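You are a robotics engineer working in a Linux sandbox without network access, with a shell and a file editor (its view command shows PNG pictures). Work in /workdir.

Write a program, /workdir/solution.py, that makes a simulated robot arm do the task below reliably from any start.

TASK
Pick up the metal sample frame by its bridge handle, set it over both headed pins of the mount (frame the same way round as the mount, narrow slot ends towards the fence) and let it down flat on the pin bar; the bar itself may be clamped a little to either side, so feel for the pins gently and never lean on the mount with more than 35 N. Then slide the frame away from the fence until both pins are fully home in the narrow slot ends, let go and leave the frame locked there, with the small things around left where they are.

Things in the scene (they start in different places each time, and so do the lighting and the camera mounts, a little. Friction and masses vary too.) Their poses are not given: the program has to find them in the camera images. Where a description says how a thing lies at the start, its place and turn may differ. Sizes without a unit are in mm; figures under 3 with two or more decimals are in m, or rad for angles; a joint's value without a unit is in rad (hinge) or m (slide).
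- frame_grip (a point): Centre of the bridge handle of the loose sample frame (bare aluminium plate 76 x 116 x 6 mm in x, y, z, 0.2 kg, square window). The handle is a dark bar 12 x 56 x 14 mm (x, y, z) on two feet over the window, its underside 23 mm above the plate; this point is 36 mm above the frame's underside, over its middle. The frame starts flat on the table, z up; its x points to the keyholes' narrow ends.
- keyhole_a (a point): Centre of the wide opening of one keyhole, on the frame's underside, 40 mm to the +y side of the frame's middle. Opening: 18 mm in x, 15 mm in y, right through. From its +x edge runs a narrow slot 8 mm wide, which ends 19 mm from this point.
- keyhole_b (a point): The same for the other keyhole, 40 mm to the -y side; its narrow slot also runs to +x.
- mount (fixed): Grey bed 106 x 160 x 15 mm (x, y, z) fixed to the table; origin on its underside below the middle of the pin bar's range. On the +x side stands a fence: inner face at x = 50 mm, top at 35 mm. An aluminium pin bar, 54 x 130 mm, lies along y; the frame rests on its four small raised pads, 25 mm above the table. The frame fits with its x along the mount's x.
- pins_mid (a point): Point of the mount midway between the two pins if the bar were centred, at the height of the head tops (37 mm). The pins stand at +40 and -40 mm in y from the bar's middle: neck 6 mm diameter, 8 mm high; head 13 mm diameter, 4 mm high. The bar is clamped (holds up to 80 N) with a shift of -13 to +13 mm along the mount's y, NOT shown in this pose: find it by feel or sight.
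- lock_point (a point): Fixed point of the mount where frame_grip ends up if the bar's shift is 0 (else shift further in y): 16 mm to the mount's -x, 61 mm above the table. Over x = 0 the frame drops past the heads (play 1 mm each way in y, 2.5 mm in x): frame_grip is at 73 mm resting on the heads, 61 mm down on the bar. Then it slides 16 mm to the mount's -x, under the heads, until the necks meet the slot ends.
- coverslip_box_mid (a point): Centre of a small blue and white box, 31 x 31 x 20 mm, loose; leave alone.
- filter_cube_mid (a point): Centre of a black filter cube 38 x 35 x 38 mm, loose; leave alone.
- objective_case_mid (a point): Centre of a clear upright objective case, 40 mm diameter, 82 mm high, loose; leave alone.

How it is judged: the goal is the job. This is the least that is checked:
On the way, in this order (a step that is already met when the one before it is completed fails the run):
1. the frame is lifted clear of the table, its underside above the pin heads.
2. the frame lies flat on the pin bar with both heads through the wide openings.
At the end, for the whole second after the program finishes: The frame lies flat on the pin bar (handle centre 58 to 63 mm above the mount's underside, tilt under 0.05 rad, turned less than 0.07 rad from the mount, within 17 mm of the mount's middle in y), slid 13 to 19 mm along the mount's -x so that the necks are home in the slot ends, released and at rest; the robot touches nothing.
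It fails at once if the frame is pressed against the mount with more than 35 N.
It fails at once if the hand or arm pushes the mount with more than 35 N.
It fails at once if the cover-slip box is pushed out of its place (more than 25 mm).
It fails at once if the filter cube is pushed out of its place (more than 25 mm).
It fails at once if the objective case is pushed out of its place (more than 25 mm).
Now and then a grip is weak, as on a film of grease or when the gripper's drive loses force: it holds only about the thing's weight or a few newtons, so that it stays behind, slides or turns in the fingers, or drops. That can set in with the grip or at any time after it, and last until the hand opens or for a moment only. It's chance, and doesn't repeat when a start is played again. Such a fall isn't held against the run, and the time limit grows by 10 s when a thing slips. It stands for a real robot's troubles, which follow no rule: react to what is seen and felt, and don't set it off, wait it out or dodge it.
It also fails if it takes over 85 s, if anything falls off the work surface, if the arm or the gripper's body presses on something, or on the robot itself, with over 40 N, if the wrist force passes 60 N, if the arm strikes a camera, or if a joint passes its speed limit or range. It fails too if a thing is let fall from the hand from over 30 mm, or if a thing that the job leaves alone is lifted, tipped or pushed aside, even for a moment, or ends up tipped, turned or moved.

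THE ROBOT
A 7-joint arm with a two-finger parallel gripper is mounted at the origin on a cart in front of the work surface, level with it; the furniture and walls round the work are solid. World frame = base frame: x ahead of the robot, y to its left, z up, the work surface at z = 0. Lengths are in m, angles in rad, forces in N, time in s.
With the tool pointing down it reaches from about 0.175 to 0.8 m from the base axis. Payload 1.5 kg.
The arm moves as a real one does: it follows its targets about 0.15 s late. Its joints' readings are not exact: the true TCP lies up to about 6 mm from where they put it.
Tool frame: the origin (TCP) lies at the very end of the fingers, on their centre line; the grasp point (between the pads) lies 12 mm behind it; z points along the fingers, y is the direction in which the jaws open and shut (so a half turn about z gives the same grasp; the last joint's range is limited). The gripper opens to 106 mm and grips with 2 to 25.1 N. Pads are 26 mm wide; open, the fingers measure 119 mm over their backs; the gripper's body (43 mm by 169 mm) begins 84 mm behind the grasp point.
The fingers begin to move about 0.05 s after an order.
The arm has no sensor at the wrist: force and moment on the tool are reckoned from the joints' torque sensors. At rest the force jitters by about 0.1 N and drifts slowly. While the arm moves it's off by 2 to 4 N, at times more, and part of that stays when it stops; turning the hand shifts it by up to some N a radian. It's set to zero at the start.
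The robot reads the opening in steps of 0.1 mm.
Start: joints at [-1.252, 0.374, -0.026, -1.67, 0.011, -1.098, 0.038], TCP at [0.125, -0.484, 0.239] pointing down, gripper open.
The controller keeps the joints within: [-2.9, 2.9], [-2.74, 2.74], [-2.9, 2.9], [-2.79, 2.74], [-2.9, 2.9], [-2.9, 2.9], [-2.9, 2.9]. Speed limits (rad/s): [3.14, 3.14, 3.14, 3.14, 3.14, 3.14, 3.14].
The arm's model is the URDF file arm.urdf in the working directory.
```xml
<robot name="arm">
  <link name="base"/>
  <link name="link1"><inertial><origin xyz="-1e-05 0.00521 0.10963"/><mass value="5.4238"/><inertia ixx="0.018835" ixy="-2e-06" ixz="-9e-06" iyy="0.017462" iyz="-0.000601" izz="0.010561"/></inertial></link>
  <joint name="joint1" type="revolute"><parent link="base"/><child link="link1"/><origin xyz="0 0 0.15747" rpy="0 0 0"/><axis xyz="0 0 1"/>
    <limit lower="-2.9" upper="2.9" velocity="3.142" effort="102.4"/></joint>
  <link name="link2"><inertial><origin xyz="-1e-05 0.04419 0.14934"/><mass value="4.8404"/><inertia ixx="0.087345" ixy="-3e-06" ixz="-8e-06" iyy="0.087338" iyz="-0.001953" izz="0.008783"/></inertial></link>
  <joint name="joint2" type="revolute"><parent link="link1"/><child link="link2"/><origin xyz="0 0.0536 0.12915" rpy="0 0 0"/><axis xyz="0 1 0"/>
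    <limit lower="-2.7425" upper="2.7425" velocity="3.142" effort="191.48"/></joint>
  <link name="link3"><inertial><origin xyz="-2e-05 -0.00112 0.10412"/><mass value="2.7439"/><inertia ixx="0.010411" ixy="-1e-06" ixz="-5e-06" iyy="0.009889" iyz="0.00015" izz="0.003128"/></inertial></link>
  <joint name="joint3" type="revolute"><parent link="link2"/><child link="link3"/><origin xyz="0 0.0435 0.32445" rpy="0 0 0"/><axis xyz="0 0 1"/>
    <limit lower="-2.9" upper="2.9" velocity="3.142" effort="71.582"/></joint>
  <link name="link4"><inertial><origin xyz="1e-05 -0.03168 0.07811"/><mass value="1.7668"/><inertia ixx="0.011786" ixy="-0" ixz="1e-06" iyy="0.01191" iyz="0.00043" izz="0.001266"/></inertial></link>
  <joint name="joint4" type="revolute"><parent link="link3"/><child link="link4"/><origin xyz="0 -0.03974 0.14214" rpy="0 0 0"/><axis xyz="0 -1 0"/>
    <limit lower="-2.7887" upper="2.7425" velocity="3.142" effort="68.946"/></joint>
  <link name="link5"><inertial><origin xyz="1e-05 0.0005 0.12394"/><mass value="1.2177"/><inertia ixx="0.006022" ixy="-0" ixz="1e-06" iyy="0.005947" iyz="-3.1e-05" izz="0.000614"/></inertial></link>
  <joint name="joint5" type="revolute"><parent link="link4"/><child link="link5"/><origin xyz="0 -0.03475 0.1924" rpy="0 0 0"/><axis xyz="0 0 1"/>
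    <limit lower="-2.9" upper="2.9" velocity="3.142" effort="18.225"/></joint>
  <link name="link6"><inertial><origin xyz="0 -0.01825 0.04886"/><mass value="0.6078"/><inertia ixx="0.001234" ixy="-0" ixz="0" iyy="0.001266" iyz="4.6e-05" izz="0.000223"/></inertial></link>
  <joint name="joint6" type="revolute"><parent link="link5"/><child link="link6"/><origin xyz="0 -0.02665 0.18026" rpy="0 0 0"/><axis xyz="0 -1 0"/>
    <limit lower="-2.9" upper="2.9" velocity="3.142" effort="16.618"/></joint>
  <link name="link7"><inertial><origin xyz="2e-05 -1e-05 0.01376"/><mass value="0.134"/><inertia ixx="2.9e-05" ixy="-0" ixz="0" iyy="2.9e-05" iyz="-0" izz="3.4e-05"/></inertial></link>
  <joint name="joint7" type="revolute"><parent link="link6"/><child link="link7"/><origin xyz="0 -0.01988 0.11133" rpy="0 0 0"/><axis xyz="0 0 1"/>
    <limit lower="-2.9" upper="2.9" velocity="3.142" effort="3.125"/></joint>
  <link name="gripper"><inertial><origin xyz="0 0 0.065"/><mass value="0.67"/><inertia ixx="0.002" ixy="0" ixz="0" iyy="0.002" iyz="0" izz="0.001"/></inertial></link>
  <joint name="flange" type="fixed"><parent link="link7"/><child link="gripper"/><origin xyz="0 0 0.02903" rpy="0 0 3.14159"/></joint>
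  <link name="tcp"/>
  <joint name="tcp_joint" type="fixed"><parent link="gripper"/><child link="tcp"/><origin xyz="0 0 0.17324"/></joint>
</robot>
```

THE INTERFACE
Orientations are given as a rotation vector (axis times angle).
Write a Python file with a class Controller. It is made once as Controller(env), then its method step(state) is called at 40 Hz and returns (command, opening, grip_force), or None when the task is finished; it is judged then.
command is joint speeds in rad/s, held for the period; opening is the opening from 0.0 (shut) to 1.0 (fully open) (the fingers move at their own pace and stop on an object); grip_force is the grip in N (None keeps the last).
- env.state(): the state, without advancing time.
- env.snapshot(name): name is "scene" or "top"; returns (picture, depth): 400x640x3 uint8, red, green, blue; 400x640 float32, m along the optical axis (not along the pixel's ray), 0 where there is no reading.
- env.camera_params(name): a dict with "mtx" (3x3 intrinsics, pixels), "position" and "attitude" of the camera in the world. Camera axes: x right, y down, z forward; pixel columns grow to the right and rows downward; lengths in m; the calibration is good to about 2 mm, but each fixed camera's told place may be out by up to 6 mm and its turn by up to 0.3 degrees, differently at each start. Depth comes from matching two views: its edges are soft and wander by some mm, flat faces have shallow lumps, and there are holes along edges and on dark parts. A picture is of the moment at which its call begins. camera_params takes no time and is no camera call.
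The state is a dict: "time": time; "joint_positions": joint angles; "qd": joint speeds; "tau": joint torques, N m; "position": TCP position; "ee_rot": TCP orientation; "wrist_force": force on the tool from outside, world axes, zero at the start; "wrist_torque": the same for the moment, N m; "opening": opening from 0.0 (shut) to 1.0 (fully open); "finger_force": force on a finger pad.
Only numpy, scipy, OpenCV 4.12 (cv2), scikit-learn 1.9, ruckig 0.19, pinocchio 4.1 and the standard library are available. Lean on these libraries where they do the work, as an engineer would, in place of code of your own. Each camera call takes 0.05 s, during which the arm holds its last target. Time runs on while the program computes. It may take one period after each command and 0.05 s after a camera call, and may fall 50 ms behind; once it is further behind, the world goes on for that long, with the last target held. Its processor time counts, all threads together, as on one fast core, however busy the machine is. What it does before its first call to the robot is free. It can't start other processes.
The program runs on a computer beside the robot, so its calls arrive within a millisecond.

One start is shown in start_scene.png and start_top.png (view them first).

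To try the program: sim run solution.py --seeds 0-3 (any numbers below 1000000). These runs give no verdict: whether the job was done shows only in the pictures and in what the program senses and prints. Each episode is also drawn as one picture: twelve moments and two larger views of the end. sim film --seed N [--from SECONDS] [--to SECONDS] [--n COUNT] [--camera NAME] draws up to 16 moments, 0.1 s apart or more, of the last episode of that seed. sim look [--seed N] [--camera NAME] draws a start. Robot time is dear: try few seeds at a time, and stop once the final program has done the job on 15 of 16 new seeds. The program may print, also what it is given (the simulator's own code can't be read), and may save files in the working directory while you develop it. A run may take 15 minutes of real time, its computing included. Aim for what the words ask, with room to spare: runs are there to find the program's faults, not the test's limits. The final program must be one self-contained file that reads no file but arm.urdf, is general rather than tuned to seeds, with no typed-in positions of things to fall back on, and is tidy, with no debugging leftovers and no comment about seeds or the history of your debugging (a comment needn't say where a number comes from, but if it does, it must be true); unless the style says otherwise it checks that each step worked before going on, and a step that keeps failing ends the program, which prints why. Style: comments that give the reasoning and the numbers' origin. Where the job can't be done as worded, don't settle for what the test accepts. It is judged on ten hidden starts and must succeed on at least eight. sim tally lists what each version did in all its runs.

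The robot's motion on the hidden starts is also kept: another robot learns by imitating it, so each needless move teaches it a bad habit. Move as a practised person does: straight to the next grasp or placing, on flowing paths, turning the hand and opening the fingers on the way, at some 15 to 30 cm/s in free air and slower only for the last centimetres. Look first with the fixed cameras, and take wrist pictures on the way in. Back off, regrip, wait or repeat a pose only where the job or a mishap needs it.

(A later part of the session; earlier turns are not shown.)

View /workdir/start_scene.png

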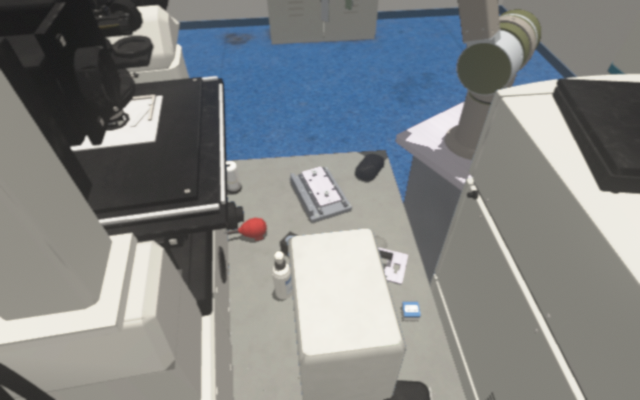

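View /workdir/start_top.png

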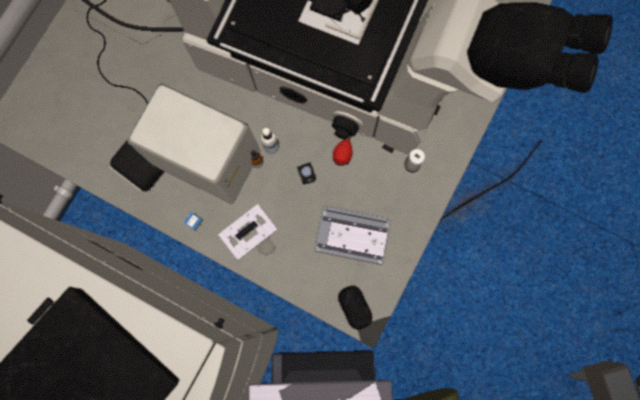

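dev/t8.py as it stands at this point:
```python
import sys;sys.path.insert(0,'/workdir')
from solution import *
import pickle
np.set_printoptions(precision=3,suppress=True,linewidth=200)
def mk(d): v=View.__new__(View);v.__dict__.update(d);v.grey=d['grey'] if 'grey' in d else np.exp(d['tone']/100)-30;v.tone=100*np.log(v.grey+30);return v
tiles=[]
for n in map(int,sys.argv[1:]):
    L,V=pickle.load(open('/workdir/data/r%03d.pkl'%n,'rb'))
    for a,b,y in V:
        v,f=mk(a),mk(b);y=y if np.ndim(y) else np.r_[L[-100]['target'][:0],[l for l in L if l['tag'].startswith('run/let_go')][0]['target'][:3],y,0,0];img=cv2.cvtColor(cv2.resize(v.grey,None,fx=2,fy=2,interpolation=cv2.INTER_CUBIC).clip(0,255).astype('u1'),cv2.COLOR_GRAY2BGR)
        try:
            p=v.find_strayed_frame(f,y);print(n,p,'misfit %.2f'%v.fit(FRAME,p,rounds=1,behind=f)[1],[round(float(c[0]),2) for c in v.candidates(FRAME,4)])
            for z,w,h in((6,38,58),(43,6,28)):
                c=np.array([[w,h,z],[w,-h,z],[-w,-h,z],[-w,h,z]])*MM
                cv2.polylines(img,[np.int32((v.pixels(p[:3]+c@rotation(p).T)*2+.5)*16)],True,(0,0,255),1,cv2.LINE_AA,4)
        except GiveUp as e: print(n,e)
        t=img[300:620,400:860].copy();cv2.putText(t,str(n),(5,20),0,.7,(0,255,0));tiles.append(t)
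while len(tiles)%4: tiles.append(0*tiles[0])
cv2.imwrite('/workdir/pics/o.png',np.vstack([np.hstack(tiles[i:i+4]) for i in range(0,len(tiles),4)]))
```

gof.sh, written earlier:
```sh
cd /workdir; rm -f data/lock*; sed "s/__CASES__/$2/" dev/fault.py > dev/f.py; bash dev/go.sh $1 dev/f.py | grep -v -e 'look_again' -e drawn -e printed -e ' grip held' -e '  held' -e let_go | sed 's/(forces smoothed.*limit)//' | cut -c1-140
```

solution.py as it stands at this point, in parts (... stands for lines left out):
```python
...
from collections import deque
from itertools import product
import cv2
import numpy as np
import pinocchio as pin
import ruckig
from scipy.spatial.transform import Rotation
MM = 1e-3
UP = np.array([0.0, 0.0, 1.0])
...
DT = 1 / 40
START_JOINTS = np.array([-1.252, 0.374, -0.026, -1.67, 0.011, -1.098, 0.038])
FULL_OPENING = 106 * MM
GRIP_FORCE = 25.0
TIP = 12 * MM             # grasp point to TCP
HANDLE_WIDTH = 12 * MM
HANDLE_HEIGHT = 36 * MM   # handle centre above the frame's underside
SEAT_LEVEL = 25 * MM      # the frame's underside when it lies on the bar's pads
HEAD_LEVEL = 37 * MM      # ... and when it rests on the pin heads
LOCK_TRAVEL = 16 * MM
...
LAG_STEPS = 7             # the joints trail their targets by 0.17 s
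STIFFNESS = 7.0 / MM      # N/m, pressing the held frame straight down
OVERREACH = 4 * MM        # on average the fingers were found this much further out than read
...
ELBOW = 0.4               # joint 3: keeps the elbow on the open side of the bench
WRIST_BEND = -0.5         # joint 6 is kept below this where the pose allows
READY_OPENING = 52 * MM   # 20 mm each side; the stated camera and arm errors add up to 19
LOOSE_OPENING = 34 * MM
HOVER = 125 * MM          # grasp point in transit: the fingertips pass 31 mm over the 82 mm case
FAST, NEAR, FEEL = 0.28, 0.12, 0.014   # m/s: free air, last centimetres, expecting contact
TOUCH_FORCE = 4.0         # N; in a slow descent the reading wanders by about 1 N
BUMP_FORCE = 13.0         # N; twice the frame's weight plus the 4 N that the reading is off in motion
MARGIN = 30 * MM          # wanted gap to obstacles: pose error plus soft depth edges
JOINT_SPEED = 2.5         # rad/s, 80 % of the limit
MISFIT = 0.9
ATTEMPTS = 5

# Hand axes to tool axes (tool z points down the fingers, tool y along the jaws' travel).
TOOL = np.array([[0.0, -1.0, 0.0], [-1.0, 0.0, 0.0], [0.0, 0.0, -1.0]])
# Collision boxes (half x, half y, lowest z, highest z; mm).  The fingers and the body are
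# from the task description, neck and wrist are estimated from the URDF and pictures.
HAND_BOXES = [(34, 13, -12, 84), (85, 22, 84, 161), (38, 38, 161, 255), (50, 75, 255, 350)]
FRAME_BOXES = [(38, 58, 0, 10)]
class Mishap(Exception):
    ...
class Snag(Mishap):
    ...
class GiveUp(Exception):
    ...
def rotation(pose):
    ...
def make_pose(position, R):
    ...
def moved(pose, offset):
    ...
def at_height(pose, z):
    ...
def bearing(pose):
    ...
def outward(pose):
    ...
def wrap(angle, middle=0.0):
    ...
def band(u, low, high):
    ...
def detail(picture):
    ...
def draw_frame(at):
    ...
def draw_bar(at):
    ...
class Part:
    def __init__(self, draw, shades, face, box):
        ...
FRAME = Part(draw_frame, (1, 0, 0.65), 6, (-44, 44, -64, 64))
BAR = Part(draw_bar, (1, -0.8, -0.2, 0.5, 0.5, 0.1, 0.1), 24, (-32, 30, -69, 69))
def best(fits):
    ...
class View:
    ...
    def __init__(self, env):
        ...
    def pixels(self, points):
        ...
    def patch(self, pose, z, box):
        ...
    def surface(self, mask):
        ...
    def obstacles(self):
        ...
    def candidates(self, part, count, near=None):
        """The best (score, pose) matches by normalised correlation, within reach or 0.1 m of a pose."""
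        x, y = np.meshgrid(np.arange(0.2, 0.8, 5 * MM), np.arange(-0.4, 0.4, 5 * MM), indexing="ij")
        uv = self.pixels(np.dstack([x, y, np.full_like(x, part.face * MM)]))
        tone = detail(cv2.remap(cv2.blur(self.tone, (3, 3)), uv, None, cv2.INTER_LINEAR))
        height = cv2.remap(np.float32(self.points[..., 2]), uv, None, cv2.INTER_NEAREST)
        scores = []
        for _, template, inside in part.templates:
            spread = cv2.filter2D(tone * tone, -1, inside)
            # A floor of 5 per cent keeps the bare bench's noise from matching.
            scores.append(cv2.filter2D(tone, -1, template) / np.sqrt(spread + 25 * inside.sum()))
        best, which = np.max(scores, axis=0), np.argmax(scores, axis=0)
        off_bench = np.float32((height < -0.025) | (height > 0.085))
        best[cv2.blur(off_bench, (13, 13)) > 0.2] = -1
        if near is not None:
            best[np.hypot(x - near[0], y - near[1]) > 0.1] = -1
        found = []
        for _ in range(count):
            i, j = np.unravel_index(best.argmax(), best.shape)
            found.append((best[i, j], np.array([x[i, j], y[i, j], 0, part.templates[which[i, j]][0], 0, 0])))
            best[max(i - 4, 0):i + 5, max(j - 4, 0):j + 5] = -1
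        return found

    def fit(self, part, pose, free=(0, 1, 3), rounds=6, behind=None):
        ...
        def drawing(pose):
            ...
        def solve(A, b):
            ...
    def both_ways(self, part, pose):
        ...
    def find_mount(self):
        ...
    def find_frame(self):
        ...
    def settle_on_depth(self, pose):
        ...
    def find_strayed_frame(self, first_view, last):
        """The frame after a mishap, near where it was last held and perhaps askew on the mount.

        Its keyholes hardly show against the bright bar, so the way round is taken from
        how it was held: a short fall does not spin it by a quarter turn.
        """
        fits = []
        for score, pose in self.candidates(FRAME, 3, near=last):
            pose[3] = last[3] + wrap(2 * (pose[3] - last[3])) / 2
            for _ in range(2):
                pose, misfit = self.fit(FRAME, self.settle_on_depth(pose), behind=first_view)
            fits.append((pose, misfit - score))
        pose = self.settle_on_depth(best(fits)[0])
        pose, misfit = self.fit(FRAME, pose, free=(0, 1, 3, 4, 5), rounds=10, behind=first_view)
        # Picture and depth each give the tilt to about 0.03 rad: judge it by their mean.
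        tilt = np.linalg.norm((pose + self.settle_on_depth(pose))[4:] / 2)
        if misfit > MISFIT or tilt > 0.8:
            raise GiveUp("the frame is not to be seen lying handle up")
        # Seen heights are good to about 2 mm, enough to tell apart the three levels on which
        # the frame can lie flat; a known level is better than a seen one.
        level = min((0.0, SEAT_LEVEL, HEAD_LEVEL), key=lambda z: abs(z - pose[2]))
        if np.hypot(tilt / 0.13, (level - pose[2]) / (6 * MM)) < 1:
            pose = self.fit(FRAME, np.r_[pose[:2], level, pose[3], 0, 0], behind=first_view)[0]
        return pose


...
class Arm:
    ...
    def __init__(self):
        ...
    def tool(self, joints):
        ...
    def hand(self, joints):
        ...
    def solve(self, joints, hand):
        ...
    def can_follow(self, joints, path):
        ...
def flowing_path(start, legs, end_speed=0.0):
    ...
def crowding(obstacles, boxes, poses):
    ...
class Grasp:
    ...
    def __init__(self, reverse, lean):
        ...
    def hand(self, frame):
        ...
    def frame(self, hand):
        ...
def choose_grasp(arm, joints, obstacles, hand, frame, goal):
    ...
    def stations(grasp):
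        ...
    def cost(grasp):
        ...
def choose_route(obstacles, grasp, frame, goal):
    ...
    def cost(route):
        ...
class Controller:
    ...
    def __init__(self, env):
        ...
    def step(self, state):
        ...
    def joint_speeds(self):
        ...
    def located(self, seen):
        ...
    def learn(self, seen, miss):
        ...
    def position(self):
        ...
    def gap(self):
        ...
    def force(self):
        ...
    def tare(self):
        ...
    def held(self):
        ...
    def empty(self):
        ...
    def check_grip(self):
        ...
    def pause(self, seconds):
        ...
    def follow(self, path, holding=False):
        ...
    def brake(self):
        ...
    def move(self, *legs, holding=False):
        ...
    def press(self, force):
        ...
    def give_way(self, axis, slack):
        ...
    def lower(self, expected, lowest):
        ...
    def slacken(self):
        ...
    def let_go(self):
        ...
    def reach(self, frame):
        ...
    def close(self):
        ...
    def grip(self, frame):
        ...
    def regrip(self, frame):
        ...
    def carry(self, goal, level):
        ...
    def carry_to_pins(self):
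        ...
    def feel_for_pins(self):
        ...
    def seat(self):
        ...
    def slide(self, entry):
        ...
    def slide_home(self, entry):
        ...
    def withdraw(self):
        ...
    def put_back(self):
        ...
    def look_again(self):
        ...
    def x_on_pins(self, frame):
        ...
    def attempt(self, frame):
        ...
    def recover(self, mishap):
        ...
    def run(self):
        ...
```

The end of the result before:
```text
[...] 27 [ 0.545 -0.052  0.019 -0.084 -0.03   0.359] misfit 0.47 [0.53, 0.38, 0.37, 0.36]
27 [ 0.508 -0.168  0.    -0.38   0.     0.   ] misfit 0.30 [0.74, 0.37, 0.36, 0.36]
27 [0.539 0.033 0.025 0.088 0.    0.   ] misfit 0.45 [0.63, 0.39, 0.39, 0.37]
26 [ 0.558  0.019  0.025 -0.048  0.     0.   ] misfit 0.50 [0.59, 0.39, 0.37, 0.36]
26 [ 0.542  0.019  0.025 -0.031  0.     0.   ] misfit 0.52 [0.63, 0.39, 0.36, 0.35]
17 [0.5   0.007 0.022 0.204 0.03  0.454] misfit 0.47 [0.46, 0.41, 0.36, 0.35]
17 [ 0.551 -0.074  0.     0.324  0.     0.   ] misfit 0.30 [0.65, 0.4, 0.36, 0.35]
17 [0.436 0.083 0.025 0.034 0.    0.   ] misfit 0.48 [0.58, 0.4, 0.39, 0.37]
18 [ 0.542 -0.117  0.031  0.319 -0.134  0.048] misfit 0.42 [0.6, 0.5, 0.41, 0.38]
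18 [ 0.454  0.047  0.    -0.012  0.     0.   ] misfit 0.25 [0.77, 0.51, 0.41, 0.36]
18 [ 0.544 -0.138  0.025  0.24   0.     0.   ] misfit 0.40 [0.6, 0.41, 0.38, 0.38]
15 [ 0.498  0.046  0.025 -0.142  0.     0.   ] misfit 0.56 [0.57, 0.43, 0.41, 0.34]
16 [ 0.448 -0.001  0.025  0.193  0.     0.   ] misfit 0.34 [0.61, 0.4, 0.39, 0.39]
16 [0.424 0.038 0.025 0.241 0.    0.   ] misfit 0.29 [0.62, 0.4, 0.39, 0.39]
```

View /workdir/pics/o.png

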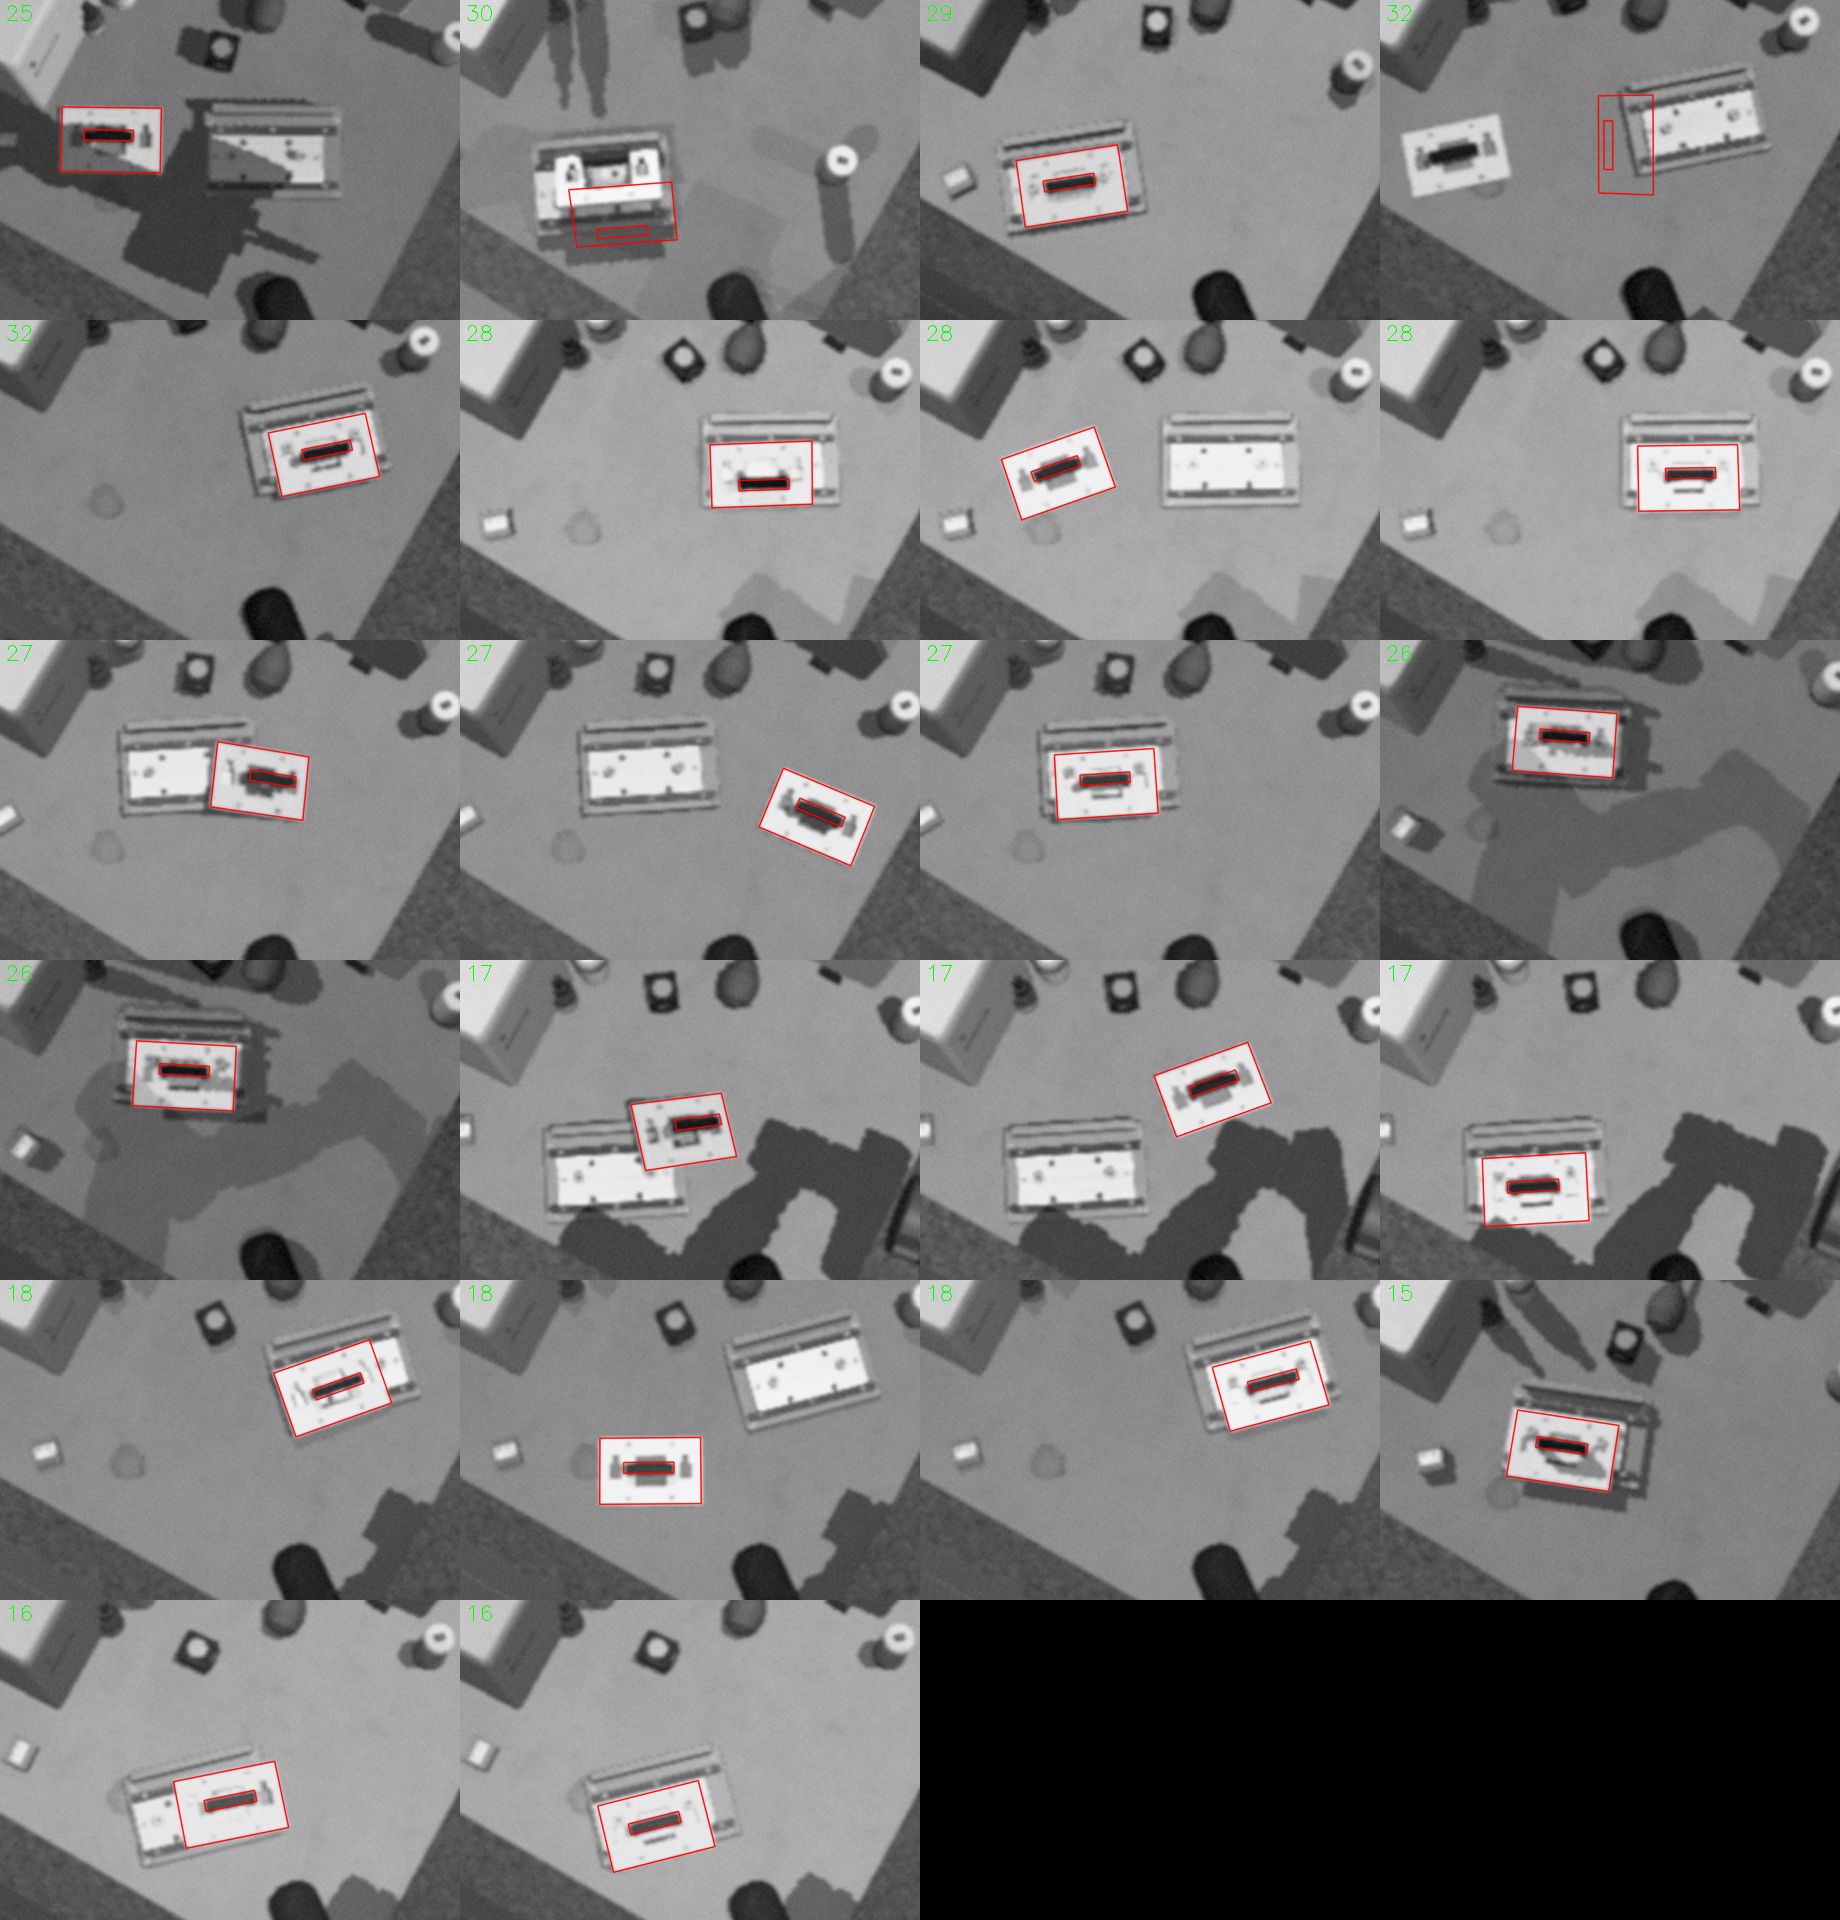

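```bash
cd /workdir; python - <<'E'
s=open('/workdir/solution.py').read()
def rep(a,b,n=1):
    global s
    assert s.count(a)==n,(s.count(a),a)
    s=s.replace(a,b)
rep("MISFIT = 0.9\n","MISFIT = 0.68             # true fits left up to 0.58 of the contrast unexplained, false ones 0.75 or more\n")
rep("near[1]) > 0.1]","near[1]) > 0.2]");rep("or 0.1 m of","or 0.2 m of");rep("FRAME, 3, near","FRAME, 5, near")
open('/workdir/solution.py','w').write(s)
E
python dev/t8.py 25 30 32 28 27 17 18 15 16 19 23 24 | cut -c1-70
bash dev/gof.sh 24 "[None,('air','weak',9)]"; bash dev/gof.sh 28-34 "[None,('air','open',.06),('d90','open',.08),('slide','weak',9),('d30','open',.08),('air','weak',9),('d60','open',.08),('low','open',.08)]"
```

```text
25 [ 0.524  0.108  0.    -0.03   0.     0.   ] misfit 0.49 [0.59, 0.41
30 the frame is not to be seen lying handle up
32 [0.492 0.151 0.    0.237 0.    0.   ] misfit 0.33 [0.75, 0.5, 0.4, 
32 [ 0.521 -0.138  0.025  0.227  0.     0.   ] misfit 0.46 [0.66, 0.46
28 [ 0.523 -0.091  0.037  0.05  -0.453 -0.006] misfit 0.47 [0.53, 0.39
28 [0.525 0.099 0.    0.351 0.    0.   ] misfit 0.29 [0.72, 0.44, 0.41
28 [ 0.518 -0.1    0.025  0.024  0.     0.   ] misfit 0.38 [0.66, 0.44
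27 [ 0.545 -0.052  0.019 -0.084 -0.03   0.359] misfit 0.47 [0.53, 0.38
27 [ 0.508 -0.168  0.    -0.38   0.     0.   ] misfit 0.30 [0.74, 0.37
27 [0.539 0.033 0.025 0.088 0.    0.   ] misfit 0.45 [0.63, 0.39, 0.39
17 the frame is not to be seen lying handle up
17 [ 0.551 -0.074  0.     0.324  0.     0.   ] misfit 0.30 [0.65, 0.4,
17 [0.436 0.083 0.025 0.034 0.    0.   ] misfit 0.48 [0.58, 0.4, 0.39,
18 [ 0.542 -0.117  0.031  0.319 -0.134  0.048] misfit 0.42 [0.6, 0.5, 
18 [ 0.454  0.047  0.    -0.012  0.     0.   ] misfit 0.25 [0.77, 0.51
18 [ 0.544 -0.138  0.025  0.24   0.     0.   ] misfit 0.40 [0.6, 0.41,
15 [ 0.498  0.046  0.025 -0.142  0.     0.   ] misfit 0.56 [0.57, 0.43
16 [ 0.448 -0.001  0.025  0.193  0.     0.   ] misfit 0.34 [0.61, 0.4,
16 [0.424 0.038 0.025 0.241 0.    0.   ] misfit 0.29 [0.62, 0.4, 0.39,
19 [ 0.527 -0.161  0.    -0.26   0.     0.   ] misfit 0.29 [0.72, 0.45
19 [0.454 0.091 0.025 0.173 0.    0.   ] misfit 0.37 [0.66, 0.42, 0.41
23 [0.481 0.095 0.025 0.155 0.    0.   ] misfit 0.51 [0.61, 0.43, 0.42
23 [0.468 0.092 0.025 0.154 0.    0.   ] misfit 0.49 [0.69, 0.42, 0.4,
24 [ 0.48   0.072  0.025 -0.25   0.     0.   ] misfit 0.50 [0.67, 0.4,
24 [ 0.465  0.074  0.025 -0.245  0.     0.   ] misfit 0.48 [0.66, 0.4,
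seed 24: ran (16.18 s, 0.48 s of it while the program computed)
  peaks : {'wrist_N': 14.95, 'joint_speed': 0.36}
    0.00 reach held [-417.3 -524.8  210.9] F [0. 0. 0.] lean 0.00 (0.065, 0.065, 0.0)
    CASE ('air', 'weak', 9)
    4.32 carry held [ -30.9 -219.2    0. ] F [ 0.7 -1.2  2. ] shift [ 3.6 -2.5  0. ]
    FAULT at 4.99 [ -33. -216.   57.]
    6.09 seat/lower held [-0.9 -0.9 60.3] F [0. 0. 0.]
    The grip is weak or has shifted: gripping again.
    8.12 slacken held [ 0.7  0.4 24.4] F [-0.1  0.9  2.5]
    8.37 regrip held [ 0.2 -0.1 23.6] F [0.5 0.8 1.7]
    8.59 regrip/grip held [ 0.3 -0.3 23.8] F [0.7 0.8 1.9]
    9.34 slide held [ 0.7  0.4 25. ] F [0. 0. 0.]
    10.97 slide/slacken held [-20.   -0.2  25.9] F [ 8.7 -3.8 -9.2]
      seen [-16.    1.1  25. ] [-0.  0.  0.]
    The frame is locked: the camera shows it home.
    log 33 dyaw 0.60 dbear 0.47 maxF 5.6
1 run
seed 28: ran (36.0 s, 1.23 s of it while the program computed)
  peaks : {'wrist_N': 12.05, 'joint_speed': 0.59}
    0.00 reach held [-446.9 -262.7  210.9] F [0. 0. 0.] lean 0.00 (0.065, 0.065, 0.0)
    CASE ('d90', 'open', 0.08)
    4.64 carry held [-66.  177.3   0. ] F [ 0.6 -0.2  1. ] shift [ 1.4 -1.2  0. ]
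    FAULT at 5.84 [-31.  78.  65.]
    6.07 carry/brake held [-11.6  25.2  64.9] F [ 0.7 -1.  -1.2]
    At 6.2 s: the frame slipped out of the fingers.
      seen [-29.3  40.9  24.9] [ 0.11 -0.47 -0.09]
    8.89 reach held [-445.2 -275.4  219.1] F [-0.4  0.2 -0.3] lean 0.50 (0.065, 0.065, 0.0)
    13.07 put_back/carry held [-30.1  40.7  24.6] F [-2.  -0.9  0.7] shift [ 1.4 -1.2  0. ]
    15.60 put_back/lower held [-64.  176.   35.6] F [0. 0. 0.]
      seen [-60.7 179.2   0. ] [-0.55  0.    0.  ]
    20.48 reach held [-448.8 -255.6  213.2] F [-0.7  0.7  2.3] lean 0.00 (0.065, 0.065, 0.0)
    25.15 carry held [-61.3 178.7   0. ] F [-0.2  0.2  0.5] shift [ 1.5 -1.3  0. ]
    26.82 seat/lower held [-3.   1.9 59.6] F [0. 0. 0.]
    28.93 slide held [ 0.6 -0.9 24.4] F [ 0.3  1.9 10.1]
    30.40 slide/slacken held [-19.9   0.6  25.4] F [ 9.1  0.6 -6.7]
    30.65 withdraw held [-23.8  -2.3  26.2] F [ 0.8 -1.   4. ]
    The frame is locked: the slot ends were felt.
      seen [-15.9  -1.9  25. ] [0. 0. 0.]
    log 37 dyaw 0.55 dbear -0.30 maxF 5.0
seed 29: ran (23.32 s, 0.94 s of it while the program computed)
  peaks : {'wrist_N': 8.47, 'joint_speed': 0.3}
    0.00 reach held [-326.3 -576.3  210.9] F [0. 0. 0.] lean 0.00 (0.065, 0.065, 0.0)
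    CASE ('air', 'open', 0.06)
    4.42 carry held [ -39.8 -181.9    0. ] F [0.6 0.4 2.2] shift [1.2 0.3 0. ]
    FAULT at 5.09 [ -42. -180.   57.]
    5.29 carry/brake held [ -35.5 -157.6   64.7] F [-0.6 -0.4 -1.1]
    At 5.4 s: the frame slipped out of the fingers.
      seen [ -44.4 -171.8    0. ] [0.14 0.   0.  ]
    8.24 reach held [-327.8 -573.1  214.2] F [-1.6  0.8 -1.4] lean 0.00 (0.065, 0.065, 0.0)
    12.57 carry held [ -44.6 -170.9    0. ] F [0.1 0.1 1. ] shift [1.3 0.3 0. ]
    14.19 seat/lower held [-1.4 -0.9 60.1] F [0. 0. 0.]
    16.27 slide held [ 0.3  0.1 24.5] F [-2.5 -0.8  9.5]
    17.29 slide/slacken held [-14.9   0.1  26. ] F [ 8.8 -1.2 -2.7]
    17.54 withdraw held [-17.8  -0.2  25.5] F [ 1.1 -0.2  1.6]
    The frame is locked: the slot ends were felt.
      seen [-15.2   0.7  25. ] [0.01 0.   0.  ]
    log 35 dyaw -0.14 dbear 0.36 maxF 4.4
seed 30: ran (25.0 s, 0.82 s of it while the program computed)
  peaks : {'wrist_N': 15.96, 'joint_speed': 0.31}
    0.00 reach held [-369.3 -548.   210.9] F [0. 0. 0.] lean 0.00 (0.065, 0.065, 0.0)
    CASE ('d30', 'open', 0.08)
    4.44 carry held [  24.3 -191.1    0. ] F [0.8 0.4 1. ] shift [2.7 0.1 0. ]
    FAULT at 5.87 [  3. -25.  65.]
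    6.09 carry/brake held [ 1.4 -0.8 62.8] F [-0.9 -0.2  0.8]
    At 6.2 s: the frame slipped out of the fingers.
      seen [-0.8 -3.6 37. ] [-0.  0.  0.]
    9.49 reach held [-373.6 -543.9  213.8] F [-1.1 -2.2 -0.7] lean 0.00 (0.065, 0.065, 0.0)
    14.12 carry held [-0.8 -3.6 37. ] F [ 0.2  0.  -0.5] shift [2.8 0.1 0. ]
    15.69 seat/lower held [ 0.1 -1.3 55.9] F [0. 0. 0.]
    17.69 slide held [ 0.5 -0.1 25.1] F [-1.4  0.4  8. ]
    18.99 slide/slacken held [-16.4   0.2  26.7] F [ 9.2 -2.2 -9.7]
    19.24 withdraw held [-19.7  -0.2  26.2] F [-1.2 -0.5  1. ]
    The frame is locked: the slot ends were felt.
      seen [-15.4   0.5  25. ] [-0.  0.  0.]
    log 36 dyaw 0.13 dbear 0.38 maxF 4.5
seed 31: ran (14.63 s, 0.53 s of it while the program computed)
  peaks : {'wrist_N': 8.7, 'joint_speed': 0.31}
    0.00 reach held [-321.7 -579.8  210.9] F [0. 0. 0.] lean 0.00 (0.065, 0.065, 0.0)
    CASE ('slide', 'weak', 9)
    4.54 carry held [  40.6 -157.7    0. ] F [-1.2 -0.7  0. ] shift [-3.7 -0.8  0. ]
    6.12 seat/lower held [ 1.4  0.2 61.7] F [0. 0. 0.]
    8.14 slide held [ 0.4  0.  25. ] F [-0.2  0.3  8.7]
    FAULT at 8.47 [-4. -1. 25.]
    At 9.4 s: the fingers gave way in the slide.
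    9.44 slacken held [-19.3   0.3  26.8] F [ 3.9 -1.   0.1]
      seen [-16.6  -0.2  25. ] [0. 0. 0.]
    The frame is locked: the camera shows it home.
    log 34 dyaw -0.12 dbear 0.31 maxF 4.8
seed 32: ran (24.22 s, 0.79 s of it while the program computed)
  peaks : {'wrist_N': 9.17, 'joint_speed': 0.34}
    0.00 reach held [-302.9 -575.   210.9] F [0. 0. 0.] lean 0.00 (0.065, 0.065, 0.0)
    CASE ('air', 'weak', 9)
    4.42 carry held [  32.9 -172.5    0. ] F [-0.6 -1.   0.2] shift [-1.  -0.3  0. ]
    FAULT at 5.10 [  33. -171.   57.]
    6.05 seat/lower held [ 1.3 -0.2 61.4] F [0. 0. 0.]
    At 8.3 s: the fingers slid down the handle.
    8.28 slacken held [ 0.6 -0.1 19.8] F [-0.7 -0.5  3.6]
      seen [-0.7  1.4 25. ] [-0.01  0.    0.  ]
    11.93 reach held [-300.6 -569.5  213.4] F [ 0.4 -1.6 -0.6] lean 0.00 (0.065, 0.065, 0.0)
    16.78 slide held [-1.3  1.4 25. ] F [0. 0. 0.]
    18.26 slide/slacken held [-18.2   0.3  27. ] F [ 8.5 -2.7 -2.2]
    18.51 withdraw held [-22.8  -1.2  24.9] F [-1.8 -2.8 -1.7]
    The frame is locked: the slot ends were felt.
      seen [-15.2   0.3  25. ] [0. 0. 0.]
    log 38 dyaw -0.11 dbear 0.38 maxF 4.2
seed 33: ran (25.44 s, 0.84 s of it while the program computed)
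  peaks : {'wrist_N': 8.6, 'joint_speed': 0.3}
    0.00 reach held [-362.4 -566.8  210.9] F [0. 0. 0.] lean 0.00 (0.065, 0.065, 0.0)
    CASE ('d60', 'open', 0.08)
    4.40 carry held [  11.1 -204.9    0. ] F [-0.1 -0.5  0.5] shift [0. 0. 0.]
    FAULT at 5.75 [  4. -54.  66.]
    5.97 carry/brake held [ 1.3 -9.4 66.3] F [1.2 0.8 0.1]
    At 6.1 s: the frame slipped out of the fingers.
      seen [  1.4 -19.6  37. ] [0.04 0.   0.  ]
    9.38 reach held [-361.8 -562.4  214. ] F [-0.2  0.  -1. ] lean 0.00 (0.065, 0.065, 0.0)
    14.02 carry held [  1.1 -19.4  37. ] F [-0.7  0.3  0.4] shift [0.1 0.  0. ]
    15.74 seat/lower held [ 0.7 -0.1 61.5] F [0. 0. 0.]
    17.97 slide held [ 0.4 -0.  21.1] F [-0.1  0.6  2.9]
    19.39 slide/slacken held [-17.4   1.1  23.3] F [ 8.8 -1.2 -2.4]
    19.64 withdraw held [-21.5   0.3  21.4] F [-0.8  0.8  0.3]
    The frame is locked: the slot ends were felt.
      seen [-15.5   0.4  25. ] [0. 0. 0.]
    log 39 dyaw -0.30 dbear 0.41 maxF 4.9
seed 34: ran (26.61 s, 0.66 s of it while the program computed)
  peaks : {'wrist_N': 20.31, 'joint_speed': 0.4}
    0.00 reach held [-437.3 -283.2  210.9] F [0. 0. 0.] lean 0.00 (0.065, 0.065, 0.0)
    CASE ('low', 'open', 0.08)
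    5.10 carry held [ 93.2 157.4   0. ] F [0.9 0.2 0.8] shift [ 0.8 -0.5  0. ]
    6.75 seat/lower held [ 1.6  0.2 62.3] F [0. 0. 0.]
    FAULT at 7.60 [ 0. -0. 39.]
    7.97 seat/feel_for_pins held [ 0.3 -0.6 36.8] F [-2.9  2.6 13. ]
    At 21.3 s: the openings did not find the heads.
    21.30 slacken held [-10.6  -3.   37.3] F [-0.3  9.5  6.8]
    21.40 put_back/carry held [-10.7  -3.   37.4] F [0.6 6.4 5.8] shift [ 0.8 -0.5  0. ]
    While putting the frame back: the hand or the frame ran into something.
      seen [-16.2  -0.9  25. ] [0. 0. 0.]
    The frame is locked: the camera shows it home.
    log 40 dyaw 0.54 dbear -0.34 maxF 11.9
7 run
```

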